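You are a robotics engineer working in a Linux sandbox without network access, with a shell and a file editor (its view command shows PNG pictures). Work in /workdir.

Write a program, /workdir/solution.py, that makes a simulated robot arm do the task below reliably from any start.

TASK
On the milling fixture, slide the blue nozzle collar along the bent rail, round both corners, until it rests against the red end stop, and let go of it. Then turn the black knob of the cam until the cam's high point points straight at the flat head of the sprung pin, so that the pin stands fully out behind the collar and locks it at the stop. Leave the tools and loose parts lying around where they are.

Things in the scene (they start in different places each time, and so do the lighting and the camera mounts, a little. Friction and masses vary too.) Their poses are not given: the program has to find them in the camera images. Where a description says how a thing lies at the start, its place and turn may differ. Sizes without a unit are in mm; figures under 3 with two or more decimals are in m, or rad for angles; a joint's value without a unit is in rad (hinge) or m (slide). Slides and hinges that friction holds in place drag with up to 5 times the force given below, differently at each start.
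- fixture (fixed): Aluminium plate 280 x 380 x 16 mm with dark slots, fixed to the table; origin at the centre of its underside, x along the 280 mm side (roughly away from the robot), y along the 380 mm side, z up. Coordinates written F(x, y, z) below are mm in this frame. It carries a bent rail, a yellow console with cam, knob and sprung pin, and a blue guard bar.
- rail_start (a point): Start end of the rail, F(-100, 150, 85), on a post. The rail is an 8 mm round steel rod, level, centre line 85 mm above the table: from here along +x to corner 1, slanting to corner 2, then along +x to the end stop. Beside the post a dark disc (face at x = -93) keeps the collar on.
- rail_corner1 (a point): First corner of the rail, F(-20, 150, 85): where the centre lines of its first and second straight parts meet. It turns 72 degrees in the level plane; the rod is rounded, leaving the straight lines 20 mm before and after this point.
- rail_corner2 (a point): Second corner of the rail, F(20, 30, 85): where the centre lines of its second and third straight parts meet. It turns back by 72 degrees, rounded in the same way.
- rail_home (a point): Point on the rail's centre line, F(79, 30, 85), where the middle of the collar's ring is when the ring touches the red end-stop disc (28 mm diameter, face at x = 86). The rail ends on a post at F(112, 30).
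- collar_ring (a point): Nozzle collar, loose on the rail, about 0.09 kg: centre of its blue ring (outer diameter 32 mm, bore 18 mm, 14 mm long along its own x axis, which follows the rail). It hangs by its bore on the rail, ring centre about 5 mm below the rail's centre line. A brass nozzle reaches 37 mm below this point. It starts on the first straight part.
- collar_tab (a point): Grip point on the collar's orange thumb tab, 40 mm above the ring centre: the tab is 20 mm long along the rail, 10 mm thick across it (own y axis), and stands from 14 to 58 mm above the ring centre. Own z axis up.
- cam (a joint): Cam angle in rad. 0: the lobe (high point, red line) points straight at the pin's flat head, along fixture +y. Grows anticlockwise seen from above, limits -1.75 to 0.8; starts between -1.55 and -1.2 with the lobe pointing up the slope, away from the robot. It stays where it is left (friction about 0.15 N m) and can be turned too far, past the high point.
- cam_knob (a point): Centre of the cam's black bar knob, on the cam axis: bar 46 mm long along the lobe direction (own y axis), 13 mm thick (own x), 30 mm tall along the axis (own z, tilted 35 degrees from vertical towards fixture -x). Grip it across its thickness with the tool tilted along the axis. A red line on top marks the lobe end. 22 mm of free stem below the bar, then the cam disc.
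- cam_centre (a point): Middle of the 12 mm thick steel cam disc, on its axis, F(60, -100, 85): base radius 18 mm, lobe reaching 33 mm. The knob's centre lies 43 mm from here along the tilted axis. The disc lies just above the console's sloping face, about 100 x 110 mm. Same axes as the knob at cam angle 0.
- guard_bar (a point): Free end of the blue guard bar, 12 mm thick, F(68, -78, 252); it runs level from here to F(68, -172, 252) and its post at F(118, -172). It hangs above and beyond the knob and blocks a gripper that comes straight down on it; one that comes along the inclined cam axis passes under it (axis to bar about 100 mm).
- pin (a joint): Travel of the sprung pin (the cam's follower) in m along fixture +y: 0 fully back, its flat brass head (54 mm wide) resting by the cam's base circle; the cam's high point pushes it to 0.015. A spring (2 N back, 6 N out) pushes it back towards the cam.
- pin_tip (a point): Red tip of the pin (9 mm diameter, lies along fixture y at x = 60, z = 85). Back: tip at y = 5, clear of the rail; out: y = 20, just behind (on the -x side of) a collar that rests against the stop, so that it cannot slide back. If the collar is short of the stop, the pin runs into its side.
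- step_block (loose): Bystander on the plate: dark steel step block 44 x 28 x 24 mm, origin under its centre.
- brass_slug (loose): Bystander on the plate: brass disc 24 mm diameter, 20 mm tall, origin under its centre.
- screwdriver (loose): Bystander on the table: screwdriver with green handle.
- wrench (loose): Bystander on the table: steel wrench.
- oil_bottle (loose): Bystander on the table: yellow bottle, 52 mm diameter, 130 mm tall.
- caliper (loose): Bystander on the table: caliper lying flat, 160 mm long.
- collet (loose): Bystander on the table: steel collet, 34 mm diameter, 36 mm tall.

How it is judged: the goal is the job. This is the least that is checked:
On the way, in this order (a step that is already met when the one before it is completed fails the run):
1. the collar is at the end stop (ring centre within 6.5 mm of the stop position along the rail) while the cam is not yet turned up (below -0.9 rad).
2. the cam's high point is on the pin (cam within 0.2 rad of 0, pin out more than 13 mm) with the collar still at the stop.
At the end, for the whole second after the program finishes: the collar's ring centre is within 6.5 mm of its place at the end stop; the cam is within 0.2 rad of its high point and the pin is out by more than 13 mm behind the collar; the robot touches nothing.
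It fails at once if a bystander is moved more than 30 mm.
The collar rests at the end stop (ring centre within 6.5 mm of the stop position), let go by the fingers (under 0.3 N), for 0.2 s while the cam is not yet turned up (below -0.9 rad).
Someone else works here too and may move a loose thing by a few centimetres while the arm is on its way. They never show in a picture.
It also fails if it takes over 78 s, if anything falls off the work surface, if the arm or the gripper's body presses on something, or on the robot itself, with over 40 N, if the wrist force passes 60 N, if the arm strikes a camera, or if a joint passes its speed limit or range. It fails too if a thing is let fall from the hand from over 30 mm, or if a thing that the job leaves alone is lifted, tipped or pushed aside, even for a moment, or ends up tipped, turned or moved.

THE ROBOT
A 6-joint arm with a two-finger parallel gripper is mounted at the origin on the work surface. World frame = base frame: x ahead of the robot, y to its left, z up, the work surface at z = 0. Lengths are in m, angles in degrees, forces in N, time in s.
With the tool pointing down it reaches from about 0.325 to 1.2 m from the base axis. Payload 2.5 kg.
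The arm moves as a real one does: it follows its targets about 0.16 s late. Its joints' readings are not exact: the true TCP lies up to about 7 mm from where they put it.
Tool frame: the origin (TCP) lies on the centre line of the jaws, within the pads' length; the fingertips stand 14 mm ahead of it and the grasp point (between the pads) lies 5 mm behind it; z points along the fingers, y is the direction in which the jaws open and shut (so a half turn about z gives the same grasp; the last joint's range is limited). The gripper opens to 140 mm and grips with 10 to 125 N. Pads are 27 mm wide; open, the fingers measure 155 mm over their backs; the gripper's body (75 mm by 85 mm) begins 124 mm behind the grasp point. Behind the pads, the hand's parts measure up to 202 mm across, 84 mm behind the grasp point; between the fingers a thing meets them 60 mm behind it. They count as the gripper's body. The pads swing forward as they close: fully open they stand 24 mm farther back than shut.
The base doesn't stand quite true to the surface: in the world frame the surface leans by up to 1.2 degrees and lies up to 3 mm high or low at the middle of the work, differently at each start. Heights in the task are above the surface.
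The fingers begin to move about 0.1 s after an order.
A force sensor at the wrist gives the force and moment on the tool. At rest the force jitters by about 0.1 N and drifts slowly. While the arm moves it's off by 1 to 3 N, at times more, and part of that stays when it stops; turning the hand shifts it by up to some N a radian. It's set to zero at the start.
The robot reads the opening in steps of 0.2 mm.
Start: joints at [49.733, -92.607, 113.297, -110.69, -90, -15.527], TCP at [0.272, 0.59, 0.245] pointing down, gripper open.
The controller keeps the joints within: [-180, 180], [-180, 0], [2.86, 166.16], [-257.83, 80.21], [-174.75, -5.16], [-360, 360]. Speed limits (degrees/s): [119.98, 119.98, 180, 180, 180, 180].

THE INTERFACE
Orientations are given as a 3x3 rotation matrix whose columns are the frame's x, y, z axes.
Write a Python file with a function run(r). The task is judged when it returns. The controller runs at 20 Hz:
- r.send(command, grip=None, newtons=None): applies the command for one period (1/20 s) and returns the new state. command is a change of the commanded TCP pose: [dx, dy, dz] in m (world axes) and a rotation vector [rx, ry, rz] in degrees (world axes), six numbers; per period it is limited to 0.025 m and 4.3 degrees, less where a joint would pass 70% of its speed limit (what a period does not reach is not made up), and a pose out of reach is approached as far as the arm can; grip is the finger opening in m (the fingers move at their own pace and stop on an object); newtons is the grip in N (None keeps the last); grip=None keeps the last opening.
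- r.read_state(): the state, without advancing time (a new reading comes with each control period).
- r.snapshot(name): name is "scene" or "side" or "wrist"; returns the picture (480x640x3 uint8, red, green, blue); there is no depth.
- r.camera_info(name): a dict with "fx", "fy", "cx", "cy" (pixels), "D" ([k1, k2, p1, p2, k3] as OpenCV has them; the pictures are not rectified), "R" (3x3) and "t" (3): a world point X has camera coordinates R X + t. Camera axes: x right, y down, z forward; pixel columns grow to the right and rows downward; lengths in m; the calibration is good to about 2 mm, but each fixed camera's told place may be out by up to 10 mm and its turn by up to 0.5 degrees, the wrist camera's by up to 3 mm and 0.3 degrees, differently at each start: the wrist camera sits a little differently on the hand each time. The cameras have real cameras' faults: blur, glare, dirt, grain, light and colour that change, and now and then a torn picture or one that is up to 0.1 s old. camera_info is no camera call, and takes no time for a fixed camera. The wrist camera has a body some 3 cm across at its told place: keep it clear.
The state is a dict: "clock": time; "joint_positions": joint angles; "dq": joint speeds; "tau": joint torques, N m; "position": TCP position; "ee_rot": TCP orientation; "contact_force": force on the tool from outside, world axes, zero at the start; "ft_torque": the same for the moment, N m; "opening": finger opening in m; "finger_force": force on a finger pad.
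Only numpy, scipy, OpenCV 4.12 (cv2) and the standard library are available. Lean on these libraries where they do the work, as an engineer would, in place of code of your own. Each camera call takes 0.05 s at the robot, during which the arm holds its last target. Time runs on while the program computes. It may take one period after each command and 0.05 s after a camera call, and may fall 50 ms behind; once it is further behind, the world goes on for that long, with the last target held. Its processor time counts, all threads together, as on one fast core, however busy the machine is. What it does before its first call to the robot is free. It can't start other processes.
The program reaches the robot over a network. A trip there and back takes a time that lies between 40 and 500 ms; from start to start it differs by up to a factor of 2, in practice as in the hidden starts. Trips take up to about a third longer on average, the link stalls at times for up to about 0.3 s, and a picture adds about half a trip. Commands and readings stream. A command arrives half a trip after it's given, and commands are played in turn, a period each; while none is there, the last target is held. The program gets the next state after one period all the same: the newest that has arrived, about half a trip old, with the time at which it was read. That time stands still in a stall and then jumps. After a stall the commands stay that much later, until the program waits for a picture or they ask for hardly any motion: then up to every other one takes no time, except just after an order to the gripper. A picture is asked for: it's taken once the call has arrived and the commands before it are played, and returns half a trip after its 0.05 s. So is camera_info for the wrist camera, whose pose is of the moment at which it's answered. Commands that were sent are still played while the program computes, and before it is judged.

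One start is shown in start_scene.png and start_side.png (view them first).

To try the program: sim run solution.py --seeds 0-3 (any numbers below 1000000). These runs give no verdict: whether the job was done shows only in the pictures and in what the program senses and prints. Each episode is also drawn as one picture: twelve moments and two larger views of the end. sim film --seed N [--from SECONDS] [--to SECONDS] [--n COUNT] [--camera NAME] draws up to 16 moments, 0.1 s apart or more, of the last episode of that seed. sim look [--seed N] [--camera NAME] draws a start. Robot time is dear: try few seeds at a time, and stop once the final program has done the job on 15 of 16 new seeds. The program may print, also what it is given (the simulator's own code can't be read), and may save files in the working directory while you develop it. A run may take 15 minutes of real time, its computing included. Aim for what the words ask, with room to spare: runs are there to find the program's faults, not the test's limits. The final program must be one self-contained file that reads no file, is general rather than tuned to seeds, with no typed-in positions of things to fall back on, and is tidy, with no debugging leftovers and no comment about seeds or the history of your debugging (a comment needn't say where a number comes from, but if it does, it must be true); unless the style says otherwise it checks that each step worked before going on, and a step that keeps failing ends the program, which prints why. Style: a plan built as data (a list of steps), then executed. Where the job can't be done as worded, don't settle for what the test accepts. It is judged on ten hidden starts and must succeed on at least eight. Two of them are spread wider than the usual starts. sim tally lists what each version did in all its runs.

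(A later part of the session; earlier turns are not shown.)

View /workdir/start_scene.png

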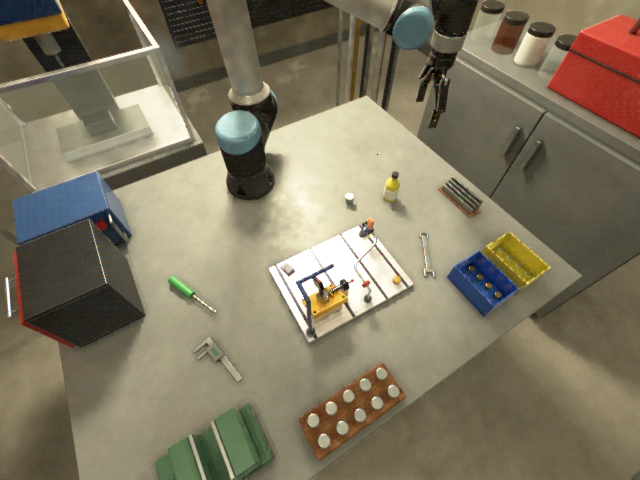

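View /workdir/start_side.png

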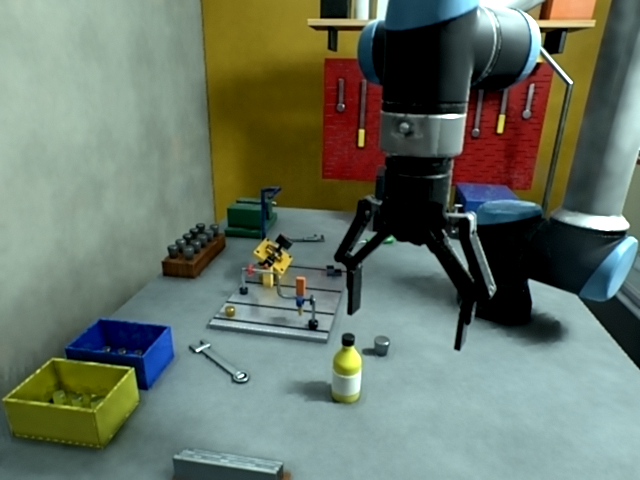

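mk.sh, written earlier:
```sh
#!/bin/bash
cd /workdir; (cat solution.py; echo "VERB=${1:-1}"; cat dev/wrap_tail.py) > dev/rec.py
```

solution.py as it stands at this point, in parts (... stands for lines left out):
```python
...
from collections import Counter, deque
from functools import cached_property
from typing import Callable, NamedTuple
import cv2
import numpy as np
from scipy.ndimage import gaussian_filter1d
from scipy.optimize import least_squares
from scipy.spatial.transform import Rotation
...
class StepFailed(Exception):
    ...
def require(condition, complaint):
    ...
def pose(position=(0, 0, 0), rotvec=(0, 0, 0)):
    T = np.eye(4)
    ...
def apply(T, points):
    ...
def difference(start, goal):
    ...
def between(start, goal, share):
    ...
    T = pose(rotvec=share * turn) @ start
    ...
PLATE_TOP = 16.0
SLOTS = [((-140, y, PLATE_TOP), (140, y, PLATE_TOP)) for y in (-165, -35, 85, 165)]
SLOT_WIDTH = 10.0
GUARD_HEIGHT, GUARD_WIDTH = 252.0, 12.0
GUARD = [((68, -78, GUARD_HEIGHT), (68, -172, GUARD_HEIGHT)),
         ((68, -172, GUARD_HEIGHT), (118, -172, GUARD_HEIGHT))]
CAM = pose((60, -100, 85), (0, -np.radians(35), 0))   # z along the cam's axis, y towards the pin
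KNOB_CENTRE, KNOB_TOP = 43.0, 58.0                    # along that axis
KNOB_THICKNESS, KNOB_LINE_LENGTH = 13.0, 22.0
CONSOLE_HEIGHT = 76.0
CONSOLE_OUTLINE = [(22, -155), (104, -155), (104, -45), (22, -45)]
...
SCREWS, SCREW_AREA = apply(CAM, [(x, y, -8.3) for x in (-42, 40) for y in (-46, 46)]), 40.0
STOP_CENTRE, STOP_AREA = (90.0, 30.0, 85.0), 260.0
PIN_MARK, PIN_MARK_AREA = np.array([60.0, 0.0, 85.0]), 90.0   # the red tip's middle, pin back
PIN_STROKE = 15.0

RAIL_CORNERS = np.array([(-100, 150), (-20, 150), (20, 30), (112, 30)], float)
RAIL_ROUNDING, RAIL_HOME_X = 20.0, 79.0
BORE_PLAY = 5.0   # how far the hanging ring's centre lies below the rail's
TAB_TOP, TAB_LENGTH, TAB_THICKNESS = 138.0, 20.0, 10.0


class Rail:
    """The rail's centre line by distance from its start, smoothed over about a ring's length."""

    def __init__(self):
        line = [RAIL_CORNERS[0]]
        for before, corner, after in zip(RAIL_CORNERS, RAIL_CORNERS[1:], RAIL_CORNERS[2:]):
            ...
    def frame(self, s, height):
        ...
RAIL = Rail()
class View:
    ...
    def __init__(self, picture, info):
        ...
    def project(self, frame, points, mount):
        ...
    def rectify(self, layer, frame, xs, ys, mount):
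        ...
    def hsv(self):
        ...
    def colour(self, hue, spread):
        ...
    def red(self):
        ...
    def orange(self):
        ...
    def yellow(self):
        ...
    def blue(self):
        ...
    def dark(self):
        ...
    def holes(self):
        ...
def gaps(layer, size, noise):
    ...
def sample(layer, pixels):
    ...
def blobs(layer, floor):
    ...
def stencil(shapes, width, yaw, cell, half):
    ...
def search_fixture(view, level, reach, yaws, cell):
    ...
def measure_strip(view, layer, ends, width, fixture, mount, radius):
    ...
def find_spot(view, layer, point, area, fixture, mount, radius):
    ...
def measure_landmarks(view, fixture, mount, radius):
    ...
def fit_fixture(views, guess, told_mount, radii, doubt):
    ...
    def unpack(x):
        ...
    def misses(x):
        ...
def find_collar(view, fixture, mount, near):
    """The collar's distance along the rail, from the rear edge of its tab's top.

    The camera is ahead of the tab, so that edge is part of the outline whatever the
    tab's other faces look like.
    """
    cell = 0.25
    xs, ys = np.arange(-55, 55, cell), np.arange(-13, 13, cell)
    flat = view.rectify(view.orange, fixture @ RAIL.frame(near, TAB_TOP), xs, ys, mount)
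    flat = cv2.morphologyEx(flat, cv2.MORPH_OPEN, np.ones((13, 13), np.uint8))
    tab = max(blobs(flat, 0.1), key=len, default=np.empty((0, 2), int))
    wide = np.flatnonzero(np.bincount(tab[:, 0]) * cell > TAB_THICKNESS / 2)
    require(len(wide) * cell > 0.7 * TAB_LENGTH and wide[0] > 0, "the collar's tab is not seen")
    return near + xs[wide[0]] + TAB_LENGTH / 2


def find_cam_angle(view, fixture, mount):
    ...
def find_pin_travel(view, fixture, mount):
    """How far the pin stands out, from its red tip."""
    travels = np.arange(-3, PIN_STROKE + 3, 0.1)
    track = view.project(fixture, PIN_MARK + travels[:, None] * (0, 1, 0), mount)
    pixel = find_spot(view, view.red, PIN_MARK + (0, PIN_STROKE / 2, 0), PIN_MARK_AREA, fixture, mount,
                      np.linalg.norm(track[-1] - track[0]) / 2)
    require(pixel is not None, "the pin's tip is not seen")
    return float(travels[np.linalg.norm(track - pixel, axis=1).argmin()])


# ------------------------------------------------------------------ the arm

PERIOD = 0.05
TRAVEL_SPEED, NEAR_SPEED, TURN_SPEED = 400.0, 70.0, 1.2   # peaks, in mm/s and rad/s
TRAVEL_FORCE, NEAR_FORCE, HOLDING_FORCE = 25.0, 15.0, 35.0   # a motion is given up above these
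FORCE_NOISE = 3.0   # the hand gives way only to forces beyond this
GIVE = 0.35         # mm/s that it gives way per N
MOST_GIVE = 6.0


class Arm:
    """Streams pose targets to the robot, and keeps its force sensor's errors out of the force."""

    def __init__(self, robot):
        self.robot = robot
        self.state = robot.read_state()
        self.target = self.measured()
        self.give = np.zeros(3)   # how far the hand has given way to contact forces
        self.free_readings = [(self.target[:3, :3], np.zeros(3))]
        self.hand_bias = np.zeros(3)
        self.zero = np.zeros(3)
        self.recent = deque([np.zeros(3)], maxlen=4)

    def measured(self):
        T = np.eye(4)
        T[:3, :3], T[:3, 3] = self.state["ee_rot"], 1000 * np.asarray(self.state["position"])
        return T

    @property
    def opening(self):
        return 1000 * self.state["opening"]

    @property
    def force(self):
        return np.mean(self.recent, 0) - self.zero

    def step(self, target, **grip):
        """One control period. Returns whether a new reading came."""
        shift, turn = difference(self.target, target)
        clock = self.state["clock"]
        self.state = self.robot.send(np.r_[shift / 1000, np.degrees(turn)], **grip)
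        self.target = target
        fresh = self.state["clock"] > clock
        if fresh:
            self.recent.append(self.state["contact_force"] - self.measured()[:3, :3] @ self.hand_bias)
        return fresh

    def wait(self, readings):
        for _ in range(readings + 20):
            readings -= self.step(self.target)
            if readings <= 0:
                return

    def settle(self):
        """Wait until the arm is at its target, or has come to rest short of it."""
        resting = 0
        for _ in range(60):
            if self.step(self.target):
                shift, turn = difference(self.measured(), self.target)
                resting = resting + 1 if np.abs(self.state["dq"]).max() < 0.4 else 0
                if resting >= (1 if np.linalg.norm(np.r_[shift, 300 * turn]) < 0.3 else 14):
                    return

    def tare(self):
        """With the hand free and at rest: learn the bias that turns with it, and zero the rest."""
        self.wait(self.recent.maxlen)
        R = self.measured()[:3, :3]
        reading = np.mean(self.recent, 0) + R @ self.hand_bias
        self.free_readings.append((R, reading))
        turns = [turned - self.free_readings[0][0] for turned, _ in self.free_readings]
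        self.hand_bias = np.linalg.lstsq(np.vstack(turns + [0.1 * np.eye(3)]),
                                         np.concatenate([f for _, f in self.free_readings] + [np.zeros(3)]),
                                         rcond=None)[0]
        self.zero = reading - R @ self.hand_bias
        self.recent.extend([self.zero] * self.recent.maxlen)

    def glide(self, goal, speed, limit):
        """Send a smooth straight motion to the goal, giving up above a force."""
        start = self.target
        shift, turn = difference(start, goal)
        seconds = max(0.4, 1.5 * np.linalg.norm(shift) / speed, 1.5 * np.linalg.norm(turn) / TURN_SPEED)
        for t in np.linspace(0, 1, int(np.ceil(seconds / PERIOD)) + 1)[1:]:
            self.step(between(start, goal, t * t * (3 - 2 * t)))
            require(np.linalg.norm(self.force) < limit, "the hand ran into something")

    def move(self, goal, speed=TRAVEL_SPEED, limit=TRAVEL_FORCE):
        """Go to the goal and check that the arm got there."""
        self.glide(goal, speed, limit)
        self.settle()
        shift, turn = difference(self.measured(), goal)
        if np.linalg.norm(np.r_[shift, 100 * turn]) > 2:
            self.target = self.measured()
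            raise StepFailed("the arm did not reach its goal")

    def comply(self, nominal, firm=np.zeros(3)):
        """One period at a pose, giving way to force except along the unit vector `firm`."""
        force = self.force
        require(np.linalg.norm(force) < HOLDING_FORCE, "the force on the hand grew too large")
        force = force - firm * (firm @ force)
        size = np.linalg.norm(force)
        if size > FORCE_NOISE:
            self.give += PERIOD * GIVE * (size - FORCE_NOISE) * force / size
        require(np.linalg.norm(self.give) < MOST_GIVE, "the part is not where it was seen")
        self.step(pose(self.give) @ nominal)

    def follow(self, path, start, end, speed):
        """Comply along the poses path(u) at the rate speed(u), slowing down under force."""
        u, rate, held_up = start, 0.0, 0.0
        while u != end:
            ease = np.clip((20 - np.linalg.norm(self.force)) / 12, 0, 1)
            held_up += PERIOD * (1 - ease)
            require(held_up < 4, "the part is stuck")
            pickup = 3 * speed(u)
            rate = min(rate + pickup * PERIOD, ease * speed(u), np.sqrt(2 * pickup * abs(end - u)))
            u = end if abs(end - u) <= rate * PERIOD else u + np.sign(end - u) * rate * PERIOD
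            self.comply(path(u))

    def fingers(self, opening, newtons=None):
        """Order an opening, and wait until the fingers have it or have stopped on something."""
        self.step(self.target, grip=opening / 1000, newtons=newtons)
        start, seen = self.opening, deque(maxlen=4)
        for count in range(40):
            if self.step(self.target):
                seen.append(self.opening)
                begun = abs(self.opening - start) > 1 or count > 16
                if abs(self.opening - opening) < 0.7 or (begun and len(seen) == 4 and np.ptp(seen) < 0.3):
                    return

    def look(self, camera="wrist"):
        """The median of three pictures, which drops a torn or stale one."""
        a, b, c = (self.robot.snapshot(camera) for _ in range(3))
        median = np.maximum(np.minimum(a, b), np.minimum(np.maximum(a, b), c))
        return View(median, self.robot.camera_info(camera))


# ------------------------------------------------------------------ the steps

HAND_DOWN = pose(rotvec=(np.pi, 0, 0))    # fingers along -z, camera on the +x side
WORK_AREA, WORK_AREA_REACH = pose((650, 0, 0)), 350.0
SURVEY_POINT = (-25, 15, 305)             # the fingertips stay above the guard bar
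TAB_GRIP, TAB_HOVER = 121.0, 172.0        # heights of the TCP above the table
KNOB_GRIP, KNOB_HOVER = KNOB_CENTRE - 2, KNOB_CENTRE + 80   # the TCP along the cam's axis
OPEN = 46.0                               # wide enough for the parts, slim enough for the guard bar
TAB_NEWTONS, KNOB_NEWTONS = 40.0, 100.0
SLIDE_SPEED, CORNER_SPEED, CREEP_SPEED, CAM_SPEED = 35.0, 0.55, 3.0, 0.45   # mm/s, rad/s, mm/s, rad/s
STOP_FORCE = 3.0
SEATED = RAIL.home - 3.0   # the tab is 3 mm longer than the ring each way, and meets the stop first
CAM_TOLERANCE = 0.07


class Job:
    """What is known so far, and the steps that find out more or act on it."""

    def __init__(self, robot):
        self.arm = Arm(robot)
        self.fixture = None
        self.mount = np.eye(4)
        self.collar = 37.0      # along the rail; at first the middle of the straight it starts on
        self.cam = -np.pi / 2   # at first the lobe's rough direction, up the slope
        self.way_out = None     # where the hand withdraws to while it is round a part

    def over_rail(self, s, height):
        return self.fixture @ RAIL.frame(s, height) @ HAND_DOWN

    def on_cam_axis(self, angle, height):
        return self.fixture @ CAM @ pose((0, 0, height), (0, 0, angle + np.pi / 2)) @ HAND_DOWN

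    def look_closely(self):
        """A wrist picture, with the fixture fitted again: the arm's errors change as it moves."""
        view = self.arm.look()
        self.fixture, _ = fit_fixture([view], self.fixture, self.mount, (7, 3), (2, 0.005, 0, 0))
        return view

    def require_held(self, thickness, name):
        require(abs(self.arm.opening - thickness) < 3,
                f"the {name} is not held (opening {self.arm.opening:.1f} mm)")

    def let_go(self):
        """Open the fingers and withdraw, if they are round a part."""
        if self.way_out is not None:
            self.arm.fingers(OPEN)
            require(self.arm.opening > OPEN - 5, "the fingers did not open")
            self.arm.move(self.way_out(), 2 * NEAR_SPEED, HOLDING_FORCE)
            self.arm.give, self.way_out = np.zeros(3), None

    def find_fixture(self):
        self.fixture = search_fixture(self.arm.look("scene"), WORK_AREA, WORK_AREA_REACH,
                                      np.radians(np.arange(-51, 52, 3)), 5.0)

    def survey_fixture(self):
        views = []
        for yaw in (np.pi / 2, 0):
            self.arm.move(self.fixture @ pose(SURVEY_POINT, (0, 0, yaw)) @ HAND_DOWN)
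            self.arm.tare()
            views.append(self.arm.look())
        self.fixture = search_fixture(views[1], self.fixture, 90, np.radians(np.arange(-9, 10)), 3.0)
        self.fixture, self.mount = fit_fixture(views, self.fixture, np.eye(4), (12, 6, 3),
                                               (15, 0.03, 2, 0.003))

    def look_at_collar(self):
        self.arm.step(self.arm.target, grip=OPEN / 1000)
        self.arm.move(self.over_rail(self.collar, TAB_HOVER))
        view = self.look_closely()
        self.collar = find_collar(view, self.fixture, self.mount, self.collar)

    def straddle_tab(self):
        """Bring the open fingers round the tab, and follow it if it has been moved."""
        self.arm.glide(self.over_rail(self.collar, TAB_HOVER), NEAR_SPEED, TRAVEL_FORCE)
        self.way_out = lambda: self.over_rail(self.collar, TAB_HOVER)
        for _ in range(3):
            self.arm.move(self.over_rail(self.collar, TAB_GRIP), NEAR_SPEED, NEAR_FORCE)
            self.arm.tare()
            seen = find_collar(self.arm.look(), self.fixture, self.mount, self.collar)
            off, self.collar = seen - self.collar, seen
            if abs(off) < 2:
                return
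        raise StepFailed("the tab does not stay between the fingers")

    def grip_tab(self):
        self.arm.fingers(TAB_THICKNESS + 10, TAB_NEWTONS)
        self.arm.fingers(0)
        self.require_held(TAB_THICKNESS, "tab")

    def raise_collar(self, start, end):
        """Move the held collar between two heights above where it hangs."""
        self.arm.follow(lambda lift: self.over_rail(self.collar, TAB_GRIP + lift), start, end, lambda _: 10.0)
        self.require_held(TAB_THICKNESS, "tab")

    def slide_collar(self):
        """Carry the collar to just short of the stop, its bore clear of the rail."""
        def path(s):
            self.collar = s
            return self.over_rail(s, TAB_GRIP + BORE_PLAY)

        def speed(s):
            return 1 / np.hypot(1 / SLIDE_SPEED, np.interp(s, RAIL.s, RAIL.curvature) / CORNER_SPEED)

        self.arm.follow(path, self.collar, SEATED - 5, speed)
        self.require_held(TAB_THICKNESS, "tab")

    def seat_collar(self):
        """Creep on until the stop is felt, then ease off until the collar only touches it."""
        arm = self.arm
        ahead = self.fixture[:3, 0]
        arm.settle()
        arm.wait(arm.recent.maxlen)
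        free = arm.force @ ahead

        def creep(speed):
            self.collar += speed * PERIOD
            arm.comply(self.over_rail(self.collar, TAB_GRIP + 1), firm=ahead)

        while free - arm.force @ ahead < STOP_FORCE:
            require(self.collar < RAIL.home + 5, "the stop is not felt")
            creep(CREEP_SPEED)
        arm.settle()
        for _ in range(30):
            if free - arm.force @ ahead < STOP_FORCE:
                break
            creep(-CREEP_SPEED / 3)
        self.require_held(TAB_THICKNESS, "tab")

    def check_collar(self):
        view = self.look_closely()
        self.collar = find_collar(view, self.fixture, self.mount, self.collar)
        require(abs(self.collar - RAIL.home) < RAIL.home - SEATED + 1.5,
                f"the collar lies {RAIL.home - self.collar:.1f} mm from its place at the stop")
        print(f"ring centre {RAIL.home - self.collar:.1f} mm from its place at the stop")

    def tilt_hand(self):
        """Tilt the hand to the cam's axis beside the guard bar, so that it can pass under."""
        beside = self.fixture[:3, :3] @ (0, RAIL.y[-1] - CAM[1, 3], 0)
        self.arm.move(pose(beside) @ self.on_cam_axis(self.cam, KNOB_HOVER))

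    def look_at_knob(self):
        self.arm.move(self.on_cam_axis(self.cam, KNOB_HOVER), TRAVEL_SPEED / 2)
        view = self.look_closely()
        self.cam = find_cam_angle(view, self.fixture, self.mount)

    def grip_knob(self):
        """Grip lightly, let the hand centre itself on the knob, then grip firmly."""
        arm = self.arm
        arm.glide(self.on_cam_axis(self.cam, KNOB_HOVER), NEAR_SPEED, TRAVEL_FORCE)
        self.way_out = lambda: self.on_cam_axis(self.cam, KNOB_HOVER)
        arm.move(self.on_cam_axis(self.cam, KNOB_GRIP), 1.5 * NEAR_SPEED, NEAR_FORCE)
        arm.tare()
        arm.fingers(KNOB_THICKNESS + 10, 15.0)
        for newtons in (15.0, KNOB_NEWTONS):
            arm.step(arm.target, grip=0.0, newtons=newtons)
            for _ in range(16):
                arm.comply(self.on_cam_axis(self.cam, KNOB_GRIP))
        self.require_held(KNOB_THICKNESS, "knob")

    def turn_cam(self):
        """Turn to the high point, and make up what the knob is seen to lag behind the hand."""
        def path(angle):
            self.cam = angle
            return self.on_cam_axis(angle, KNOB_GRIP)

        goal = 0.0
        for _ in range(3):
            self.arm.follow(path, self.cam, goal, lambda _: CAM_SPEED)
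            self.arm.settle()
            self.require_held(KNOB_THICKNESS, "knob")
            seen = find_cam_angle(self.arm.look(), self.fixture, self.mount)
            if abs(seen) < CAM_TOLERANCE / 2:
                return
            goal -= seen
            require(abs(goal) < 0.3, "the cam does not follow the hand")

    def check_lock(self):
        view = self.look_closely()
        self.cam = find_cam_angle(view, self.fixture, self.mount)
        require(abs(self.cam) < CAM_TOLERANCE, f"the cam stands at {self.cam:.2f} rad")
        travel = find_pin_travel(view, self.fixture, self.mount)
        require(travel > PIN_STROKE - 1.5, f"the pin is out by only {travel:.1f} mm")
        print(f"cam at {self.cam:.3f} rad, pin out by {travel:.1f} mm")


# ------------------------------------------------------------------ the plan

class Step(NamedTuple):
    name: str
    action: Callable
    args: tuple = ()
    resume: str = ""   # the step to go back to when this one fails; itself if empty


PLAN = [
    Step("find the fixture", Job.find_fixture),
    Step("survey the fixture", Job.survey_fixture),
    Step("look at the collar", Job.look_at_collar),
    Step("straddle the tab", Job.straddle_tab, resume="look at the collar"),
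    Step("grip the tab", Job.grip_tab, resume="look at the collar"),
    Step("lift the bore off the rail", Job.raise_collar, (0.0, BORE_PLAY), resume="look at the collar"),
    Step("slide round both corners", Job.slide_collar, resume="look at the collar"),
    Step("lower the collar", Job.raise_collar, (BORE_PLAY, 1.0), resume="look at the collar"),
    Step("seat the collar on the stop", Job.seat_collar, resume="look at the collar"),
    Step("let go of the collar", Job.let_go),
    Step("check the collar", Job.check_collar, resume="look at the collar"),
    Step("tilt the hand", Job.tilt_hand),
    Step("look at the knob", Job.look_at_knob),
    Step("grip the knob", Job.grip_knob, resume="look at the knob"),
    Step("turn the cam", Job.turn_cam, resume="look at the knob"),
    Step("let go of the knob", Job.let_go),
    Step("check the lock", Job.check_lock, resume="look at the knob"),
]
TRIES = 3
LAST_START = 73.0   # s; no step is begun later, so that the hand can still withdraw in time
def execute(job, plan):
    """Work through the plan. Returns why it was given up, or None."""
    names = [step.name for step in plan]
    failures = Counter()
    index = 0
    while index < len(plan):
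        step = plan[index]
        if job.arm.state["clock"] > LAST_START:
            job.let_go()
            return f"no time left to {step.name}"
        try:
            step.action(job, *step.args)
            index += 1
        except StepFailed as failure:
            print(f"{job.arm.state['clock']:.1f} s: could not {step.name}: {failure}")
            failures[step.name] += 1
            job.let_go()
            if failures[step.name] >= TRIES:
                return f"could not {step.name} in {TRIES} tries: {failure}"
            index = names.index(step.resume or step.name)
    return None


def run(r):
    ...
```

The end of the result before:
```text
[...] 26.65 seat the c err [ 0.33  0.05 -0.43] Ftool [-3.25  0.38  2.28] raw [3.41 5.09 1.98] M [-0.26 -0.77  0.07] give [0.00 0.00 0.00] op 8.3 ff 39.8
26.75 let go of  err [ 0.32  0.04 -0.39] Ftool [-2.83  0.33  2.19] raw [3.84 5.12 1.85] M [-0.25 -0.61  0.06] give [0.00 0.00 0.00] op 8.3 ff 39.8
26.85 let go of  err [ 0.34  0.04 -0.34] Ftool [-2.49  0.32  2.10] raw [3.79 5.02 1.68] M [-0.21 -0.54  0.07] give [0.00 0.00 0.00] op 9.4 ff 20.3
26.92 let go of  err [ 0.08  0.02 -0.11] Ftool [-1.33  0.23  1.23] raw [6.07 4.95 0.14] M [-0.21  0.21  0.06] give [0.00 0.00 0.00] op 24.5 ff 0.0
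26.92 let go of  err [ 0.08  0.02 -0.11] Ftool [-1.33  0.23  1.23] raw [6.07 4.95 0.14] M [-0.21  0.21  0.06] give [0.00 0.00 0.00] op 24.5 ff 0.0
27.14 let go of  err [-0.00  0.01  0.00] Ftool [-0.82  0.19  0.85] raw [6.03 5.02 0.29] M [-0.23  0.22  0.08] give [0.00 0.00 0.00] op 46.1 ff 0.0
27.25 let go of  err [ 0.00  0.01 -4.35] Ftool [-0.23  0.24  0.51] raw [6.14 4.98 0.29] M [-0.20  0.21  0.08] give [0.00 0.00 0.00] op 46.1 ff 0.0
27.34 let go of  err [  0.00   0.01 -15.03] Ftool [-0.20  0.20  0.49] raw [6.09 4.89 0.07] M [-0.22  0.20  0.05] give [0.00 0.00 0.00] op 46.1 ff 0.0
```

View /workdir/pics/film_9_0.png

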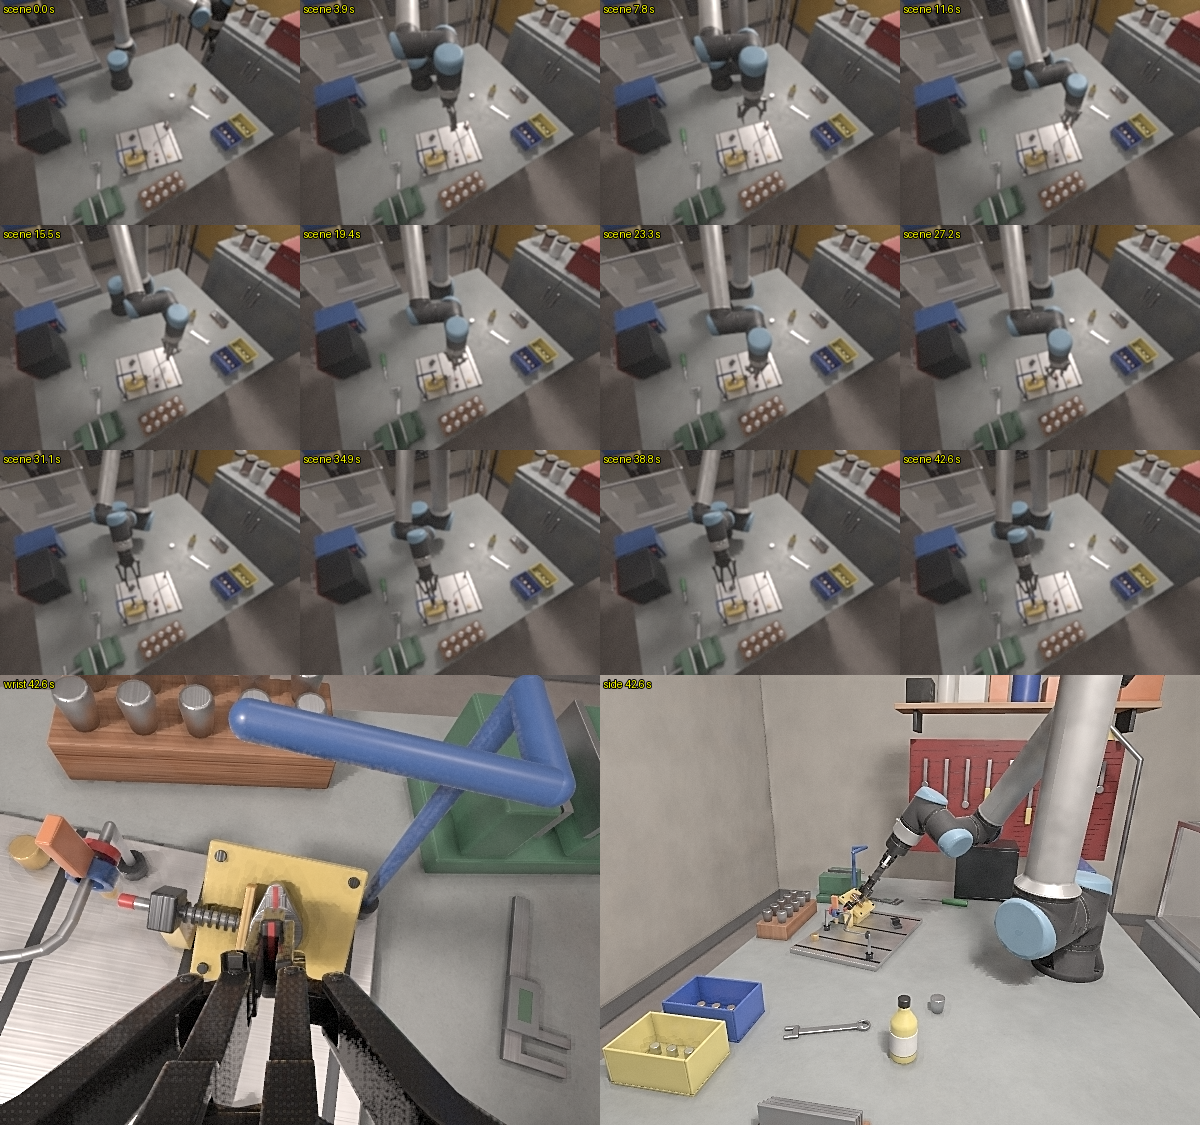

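```bash
cd /workdir; cat > dev/j.py <<'E'
import pickle,sys;sys.path.insert(0,'.')
from solution import *
rows=[]
for f in sys.argv[1:]:
    V,L=pickle.load(open(f,'rb'));row=[]
    for n,im,ci,(F,M,s,c) in V:
        if n.startswith(('straddle','check the c','look at the k')) and len(row)<3:
            v=View(im,ci);z=110 if n[0]!='l' else 88
            u=v.project(F@RAIL.frame(s,z),(0,0,0),M);o=np.round(u-50).astype(int)
            w=cv2.resize(cv2.getRectSubPix(im,(101,101),tuple(map(float,o+50)))[...,::-1],None,fx=6,fy=6,interpolation=cv2.INTER_CUBIC)
            P=lambda T,p:np.round((v.project(T,p,M)-o+.5)*6).astype(np.int32)
            T=F@RAIL.frame(s,0)
            for h in(94,138):cv2.polylines(w,[P(T,[(-10,-5,h),(10,-5,h),(10,5,h),(-10,5,h)])],True,(0,255,0))
            a=np.linspace(0,6.28,40)
            for x in(-7,7):cv2.polylines(w,[P(T,np.c_[0*a+x,16*np.cos(a),80+16*np.sin(a)])],True,(255,255,0))
            for x in(86,94):cv2.polylines(w,[P(F,np.c_[0*a+x,30+14*np.cos(a),85+14*np.sin(a)])],True,(255,0,255))
            row.append(w)
    rows.append(np.hstack(row))
cv2.imwrite('dev/v.png',np.vstack(rows))
E
python3 dev/j.py dev/data/r_1799218478713.pkl dev/data/r_1799218511752.pkl
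```

View /workdir/dev/v.png

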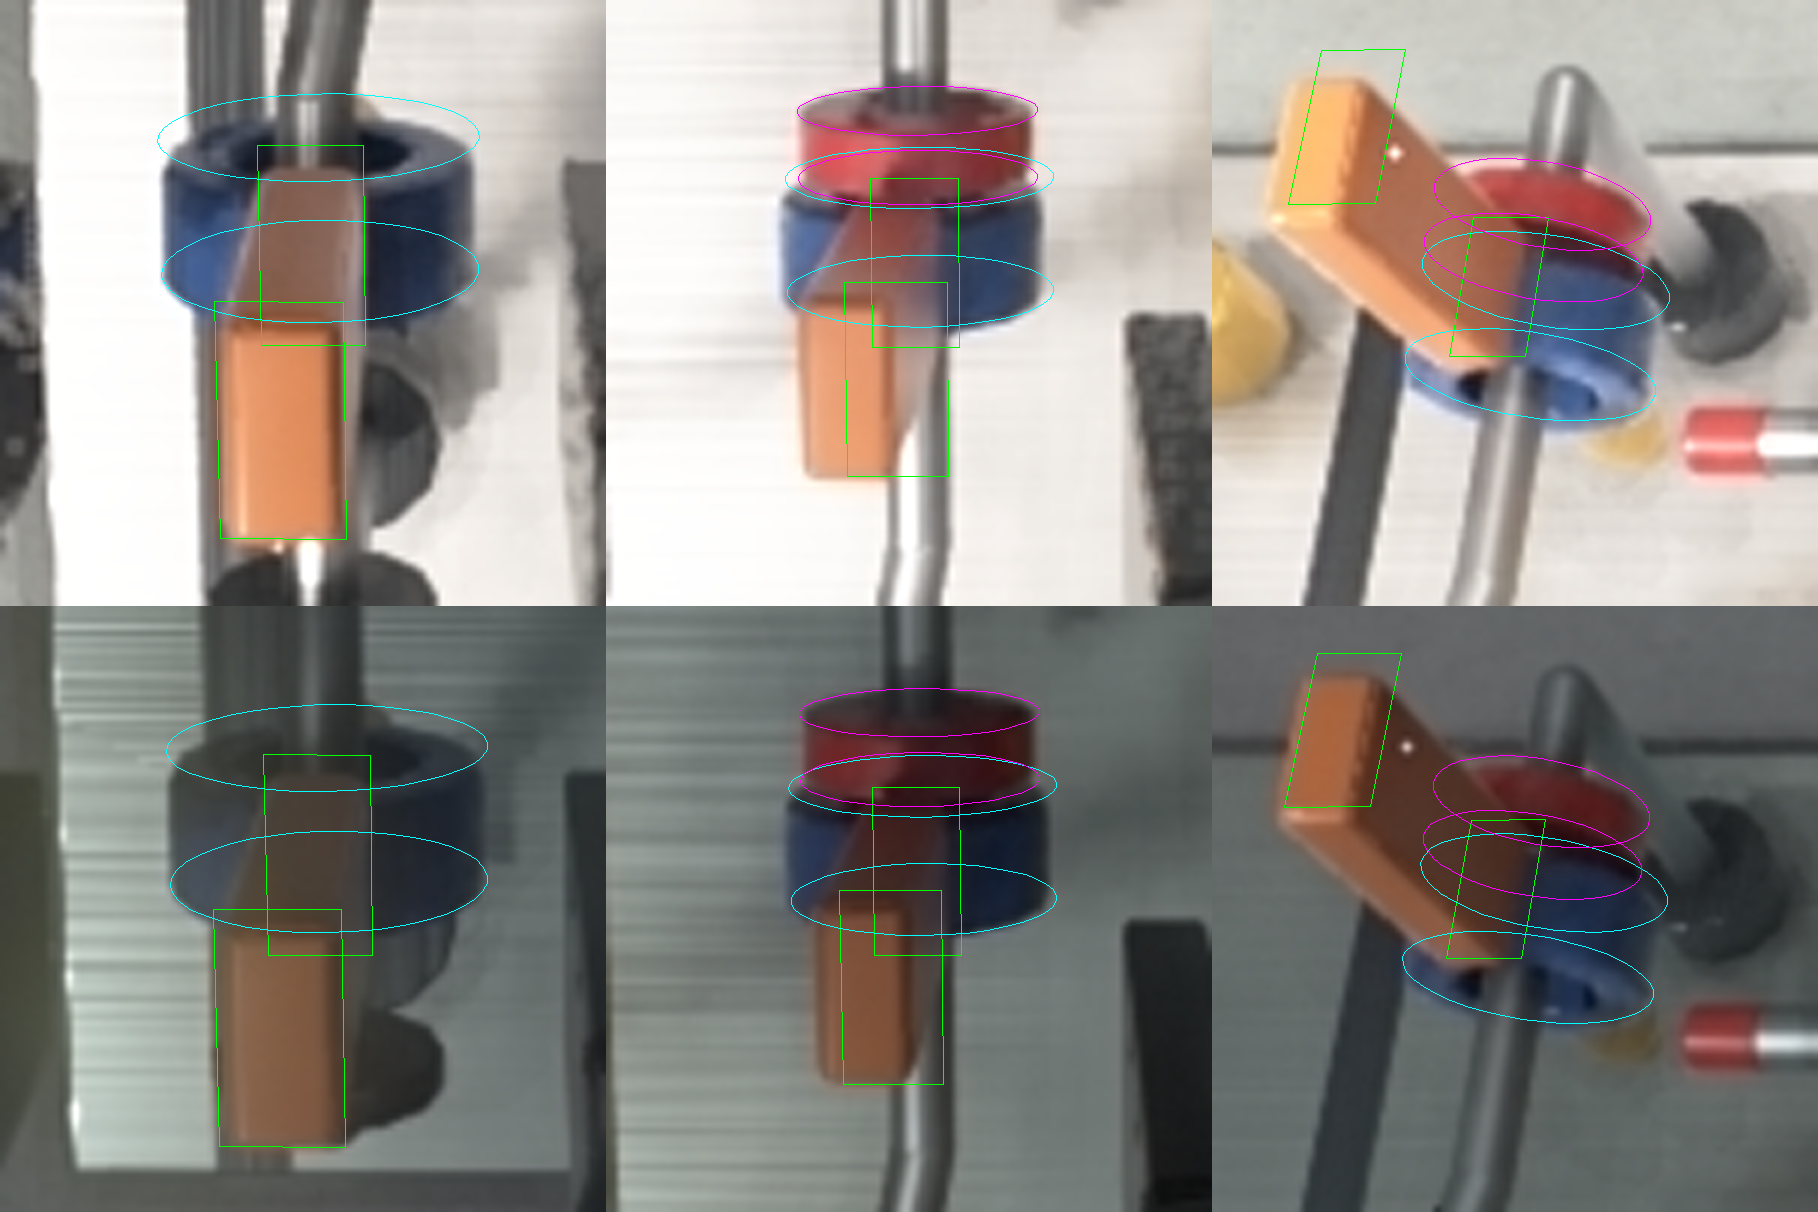

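```bash
cd /workdir; python3 - <<'E'
s=open('solution.py').read()
def rep(a,b):
    global s
    assert s.count(a)==1,a
    s=s.replace(a,b)
rep('''TAB_TOP, TAB_LENGTH, TAB_THICKNESS = 138.0, 20.0, 10.0
''','''TAB_TOP, TAB_LENGTH, TAB_THICKNESS = 138.0, 20.0, 10.0
TAB_ROUNDING = 1.0   # how far inside its ends the tab's rounded top edges are seen
''')
rep('''    """The collar's distance along the rail, from the rear edge of its tab's top.

    The camera is ahead of the tab, so that edge is part of the outline whatever the
    tab's other faces look like.
    """
    cell = 0.25
    xs, ys = np.arange(-55, 55, cell), np.arange(-13, 13, cell)
    flat = view.rectify(view.orange, fixture @ RAIL.frame(near, TAB_TOP), xs, ys, mount)
''','''    """The collar's distance along the rail, from the end of its tab's top farther from the camera.

    That edge is part of the tab's outline whatever its other faces look like.
    """
    frame = fixture @ RAIL.frame(near, TAB_TOP)
    towards_camera = np.sign(np.linalg.inv(view.told @ frame)[0, 3])
    cell = 0.25
    xs, ys = towards_camera * np.arange(-55, 55, cell), np.arange(-13, 13, cell)
    flat = view.rectify(view.orange, frame, xs, ys, mount)
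''')
rep("    return near + xs[wide[0]] + TAB_LENGTH / 2\n","    return near + xs[wide[0]] + towards_camera * (TAB_LENGTH / 2 - TAB_ROUNDING)\n")
rep('''GIVE = 0.35         # mm/s that it gives way per N
''','''# mm/s that it gives way per N, along the tool's axes. The force arrives late, so the rate
# must be low to stay stable, most of all along the fingers, where a grip is stiffest.
GIVE = np.array([0.05, 0.05, 0.012])
''')
rep('''            self.give += PERIOD * GIVE * (size - FORCE_NOISE) * force / size
''','''            R = nominal[:3, :3]
            self.give += PERIOD * (1 - FORCE_NOISE / size) * R @ (GIVE * (R.T @ force))
''')
rep('''    def comply(self, nominal, firm=np.zeros(3)):
        """One period at a pose, giving way to force except along the unit vector `firm`."""
        force = self.force
        require(np.linalg.norm(force) < HOLDING_FORCE, "the force on the hand grew too large")
        force = force - firm * (firm @ force)
        size = np.linalg.norm(force)
''','''    def comply(self, nominal, **grip):
        """One period at a pose, giving way to the force on the hand."""
        force = self.force
        size = np.linalg.norm(force)
        require(size < HOLDING_FORCE, "the force on the hand grew too large")
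''')
rep("self.step(pose(self.give) @ nominal)","self.step(pose(self.give) @ nominal, **grip)")
rep("TAB_GRIP + 1), firm=ahead)","TAB_GRIP + 1))")
rep("TAB_NEWTONS, KNOB_NEWTONS = 40.0, 100.0","LIGHT_NEWTONS, TAB_NEWTONS, KNOB_NEWTONS = 12.0, 40.0, 60.0")
rep('''        require(abs(self.arm.opening - thickness) < 3,
''','''        """The opening reads a little less than the part's thickness, as the fingers yield."""
        require(-4.5 < self.arm.opening - thickness < 2,
''')
rep('''        arm.fingers(KNOB_THICKNESS + 10, 15.0)
        for newtons in (15.0, KNOB_NEWTONS):
            arm.step(arm.target, grip=0.0, newtons=newtons)
            for _ in range(16):
                arm.comply(self.on_cam_axis(self.cam, KNOB_GRIP))
''','''        arm.fingers(KNOB_THICKNESS + 10, LIGHT_NEWTONS)
        for newtons in np.interp(np.arange(44), (12, 36), (LIGHT_NEWTONS, KNOB_NEWTONS)):
            arm.comply(self.on_cam_axis(self.cam, KNOB_GRIP), grip=0.0, newtons=newtons)
''')
rep('"""Grip lightly, let the hand centre itself on the knob, then grip firmly."""','"""Grip lightly, then ever more firmly, while the hand centres itself on the knob."""')
rep('''    def check_collar(self):
        view = self.look_closely()
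        self.collar = find_collar(view, self.fixture, self.mount, self.collar)
        require(abs(self.collar - RAIL.home) < RAIL.home - SEATED + 1.5,
                f"the collar lies {RAIL.home - self.collar:.1f} mm from its place at the stop")
        print(f"ring centre {RAIL.home - self.collar:.1f} mm from its place at the stop")
''','''    def check_collar(self, tolerance):
        view = self.look_closely()
        self.collar = find_collar(view, self.fixture, self.mount, self.collar)
        gap = RAIL.home - self.collar
        require(self.collar > SEATED - tolerance, f"the ring lies {gap:.1f} mm from the stop")
        print(f"ring {gap:.1f} mm from the stop")
''')
rep('''    def tilt_hand(self):
        """Tilt the hand to the cam's axis beside the guard bar, so that it can pass under."""''','''    def go_beside_guard(self):
        """The pose between rail and knob: tilted as the cam's axis, clear of the guard bar's end."""''')
rep('''itself if empty
''','''itself if empty
    back_off: Callable = Job.let_go   # what is done first in that case
''')
rep('''Job.check_collar, resume="look at the collar"),
    Step("tilt the hand", Job.tilt_hand),
    Step("look at the knob", Job.look_at_knob),
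''','''Job.check_collar, (1.5,), resume="look at the collar"),
    Step("tilt the hand", Job.go_beside_guard),
    Step("look at the knob", Job.look_at_knob),
    Step("check that the pin's way is clear", Job.check_collar, (3.0,),
         resume="look at the collar", back_off=Job.go_beside_guard),
''')
rep('''    Step("check the lock", Job.check_lock, resume="look at the knob"),
''','''    Step("check the cam and the pin", Job.check_lock, resume="look at the knob"),
    Step("check the locked collar", Job.check_collar, (3.0,)),
''')
rep('''            failures[step.name] += 1
            job.let_go()
''','''            failures[step.name] += 1
            step.back_off(job)
''')
open('solution.py','w').write(s)
E
dev/mk.sh; sim run dev/rec.py --seeds 0-1
```

```text
seed 0: ran (68.17 s, 0.43 s of it while the program computed)
  peaks (forces smoothed over 0.04 s; joint_speed as a share of its limit): {'wrist_N': 7.97, 'joint_speed': 0.46}
  printed:
      0.0 find the fixture             F  0.0 give [0. 0. 0.] open 140.1 s-home -218.63 cam -1.571
      6.7 survey the fixture           F  2.6 give [0. 0. 0.] open 140.1 s-home -218.63 cam -1.571
      8.6 look at the collar           F  1.7 give [0. 0. 0.] open 46.1 s-home -209.63 cam -1.571
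     11.0 straddle the tab             F  0.7 give [0. 0. 0.] open 46.1 s-home -209.38 cam -1.571
     12.1 grip the tab                 F  1.1 give [0. 0. 0.] open 8.3 s-home -209.38 cam -1.571
     12.8 lift the bore off the rail   F  1.4 give [0. 0. 0.] open 8.3 s-home -209.38 cam -1.571
     21.6 slide round both corners     F  2.4 give [0. 0. 0.] open 8.3 s-home -8.00 cam -1.571
     22.2 lower the collar             F  1.9 give [0. 0. 0.] open 8.3 s-home -8.00 cam -1.571
     26.2 seat the collar on the stop  F  7.7 give [-0.1  0.  -0. ] open 8.3 s-home -2.30 cam -1.571
     27.6 let go of the collar         F  3.4 give [0. 0. 0.] open 46.1 s-home -2.30 cam -1.571
    ring 2.3 mm from the stop
     27.6 check the collar             F  0.0 give [0. 0. 0.] open 46.1 s-home -2.30 cam -1.571
     29.4 tilt the hand                F  1.6 give [0. 0. 0.] open 46.1 s-home -2.30 cam -1.571
     30.9 look at the knob             F  1.5 give [0. 0. 0.] open 46.1 s-home -2.30 cam -1.379
     30.9 check that the pin's way is clear F  0.0 give [0. 0. 0.] open 46.1 s-home -2.30 cam -1.379
    30.9 s: could not check that the pin's way is clear: the collar's tab is not seen
     34.0 look at the collar           F  2.0 give [0. 0. 0.] open 46.1 s-home -2.30 cam -1.379
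     36.4 straddle the tab             F  0.7 give [0. 0. 0.] open 46.1 s-home -2.05 cam -1.379
     37.5 grip the tab                 F  3.5 give [0. 0. 0.] open 8.3 s-home -2.05 cam -1.379
     38.2 lift the bore off the rail   F  1.6 give [0. 0. 0.] open 8.3 s-home -2.05 cam -1.379
     38.6 slide round both corners     F  1.7 give [0. 0. 0.] open 8.3 s-home -8.00 cam -1.379
     39.3 lower the collar             F  1.8 give [0. 0. 0.] open 8.3 s-home -8.00 cam -1.379
     43.4 seat the collar on the stop  F  8.2 give [-0.1  0.  -0. ] open 8.3 s-home -1.50 cam -1.379
     44.7 let go of the collar         F  3.9 give [0. 0. 0.] open 46.1 s-home -1.50 cam -1.379
    ring 2.5 mm from the stop
     44.7 check the collar             F  0.0 give [0. 0. 0.] open 46.1 s-home -2.50 cam -1.379
     46.4 tilt the hand                F  2.0 give [0. 0. 0.] open 46.1 s-home -2.50 cam -1.379
     47.8 look at the knob             F  1.3 give [0. 0. 0.] open 46.1 s-home -2.50 cam -1.381
     47.8 check that the pin's way is clear F  0.0 give [0. 0. 0.] open 46.1 s-home -2.50 cam -1.381
    47.8 s: could not check that the pin's way is clear: the collar's tab is not seen
     51.0 look at the collar           F  1.8 give [0. 0. 0.] open 46.1 s-home -2.50 cam -1.381
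     53.4 straddle the tab             F  1.0 give [0. 0. 0.] open 46.1 s-home -2.25 cam -1.381
     54.4 grip the tab                 F  3.8 give [0. 0. 0.] open 8.3 s-home -2.25 cam -1.381
     55.2 lift the bore off the rail   F  2.0 give [-0. -0.  0.] open 8.3 s-home -2.25 cam -1.381
     55.5 slide round both corners     F  2.0 give [-0. -0.  0.] open 8.3 s-home -8.00 cam -1.381
     56.2 lower the collar             F  1.9 give [-0. -0.  0.] open 8.3 s-home -8.00 cam -1.381
     60.4 seat the collar on the stop  F  8.1 give [-0.1  0.  -0. ] open 8.3 s-home -1.75 cam -1.381
     61.7 let go of the collar         F  3.5 give [0. 0. 0.] open 46.1 s-home -1.75 cam -1.381
    ring 2.5 mm from the stop
     61.7 check the collar             F  0.0 give [0. 0. 0.] open 46.1 s-home -2.50 cam -1.381
     63.5 tilt the hand                F  2.2 give [0. 0. 0.] open 46.1 s-home -2.50 cam -1.381
     64.8 look at the knob             F  1.7 give [0. 0. 0.] open 46.1 s-home -2.50 cam -1.385
     64.8 check that the pin's way is clear F  0.0 give [0. 0. 0.] open 46.1 s-home -2.50 cam -1.385
    64.8 s: could not check that the pin's way is clear: the collar's tab is not seen
    stopped: could not check that the pin's way is clear in 3 tries: the collar's tab is not seen
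    /workdir/dev/data/r_1799218851746.pkl
seed 1: ran (46.79 s, 0.42 s of it while the program computed)
  peaks (forces smoothed over 0.04 s; joint_speed as a share of its limit): {'wrist_N': 11.03, 'joint_speed': 0.38}
  printed:
      0.0 find the fixture             F  0.0 give [0. 0. 0.] open 140.1 s-home -218.63 cam -1.571
      6.7 survey the fixture           F  3.3 give [0. 0. 0.] open 140.1 s-home -218.63 cam -1.571
      8.7 look at the collar           F  2.6 give [0. 0. 0.] open 46.1 s-home -227.13 cam -1.571
     11.2 straddle the tab             F  1.3 give [0. 0. 0.] open 46.1 s-home -226.63 cam -1.571
     12.4 grip the tab                 F  1.3 give [0. 0. 0.] open 8.3 s-home -226.63 cam -1.571
     13.1 lift the bore off the rail   F  1.4 give [0. 0. 0.] open 8.3 s-home -226.63 cam -1.571
     22.4 slide round both corners     F  1.8 give [0. 0. 0.] open 8.3 s-home -8.00 cam -1.571
     23.0 lower the collar             F  1.1 give [0. 0. 0.] open 8.3 s-home -8.00 cam -1.571
     26.9 seat the collar on the stop  F  8.5 give [-0.1 -0.   0. ] open 8.3 s-home -2.85 cam -1.571
     28.2 let go of the collar         F  3.2 give [0. 0. 0.] open 46.1 s-home -2.85 cam -1.571
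    ring 2.8 mm from the stop
     28.2 check the collar             F  0.0 give [0. 0. 0.] open 46.1 s-home -2.85 cam -1.571
     30.0 tilt the hand                F  3.4 give [0. 0. 0.] open 46.1 s-home -2.85 cam -1.571
     31.3 look at the knob             F  2.9 give [0. 0. 0.] open 46.1 s-home -2.85 cam -1.547
    ring 4.1 mm from the stop
     31.3 check that the pin's way is clear F  0.0 give [0. 0. 0.] open 46.1 s-home -4.10 cam -1.547
     37.0 grip the knob                F 10.8 give [-0.2  0.1  0. ] open 10.9 s-home -4.10 cam -1.547
     42.3 turn the cam                 F 10.9 give [-0.7  0.7  0.1] open 10.9 s-home -4.10 cam 0.000
     44.5 let go of the knob           F 10.0 give [0. 0. 0.] open 46.1 s-home -4.10 cam 0.000
    cam at -0.013 rad, pin out by 15.7 mm
     44.5 check the cam and the pin    F  0.0 give [0. 0. 0.] open 46.1 s-home -4.10 cam -0.013
    ring 2.8 mm from the stop
     44.5 check the locked collar      F  0.0 give [0. 0. 0.] open 46.1 s-home -2.85 cam -0.013
    done: the collar is locked at the stop
    /workdir/dev/data/r_1799218790660.pkl
seed 0 drawn, picture: /workdir/pics/film_11_0.png
seed 1 drawn, picture: /workdir/pics/film_11_1.png
2 run
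```

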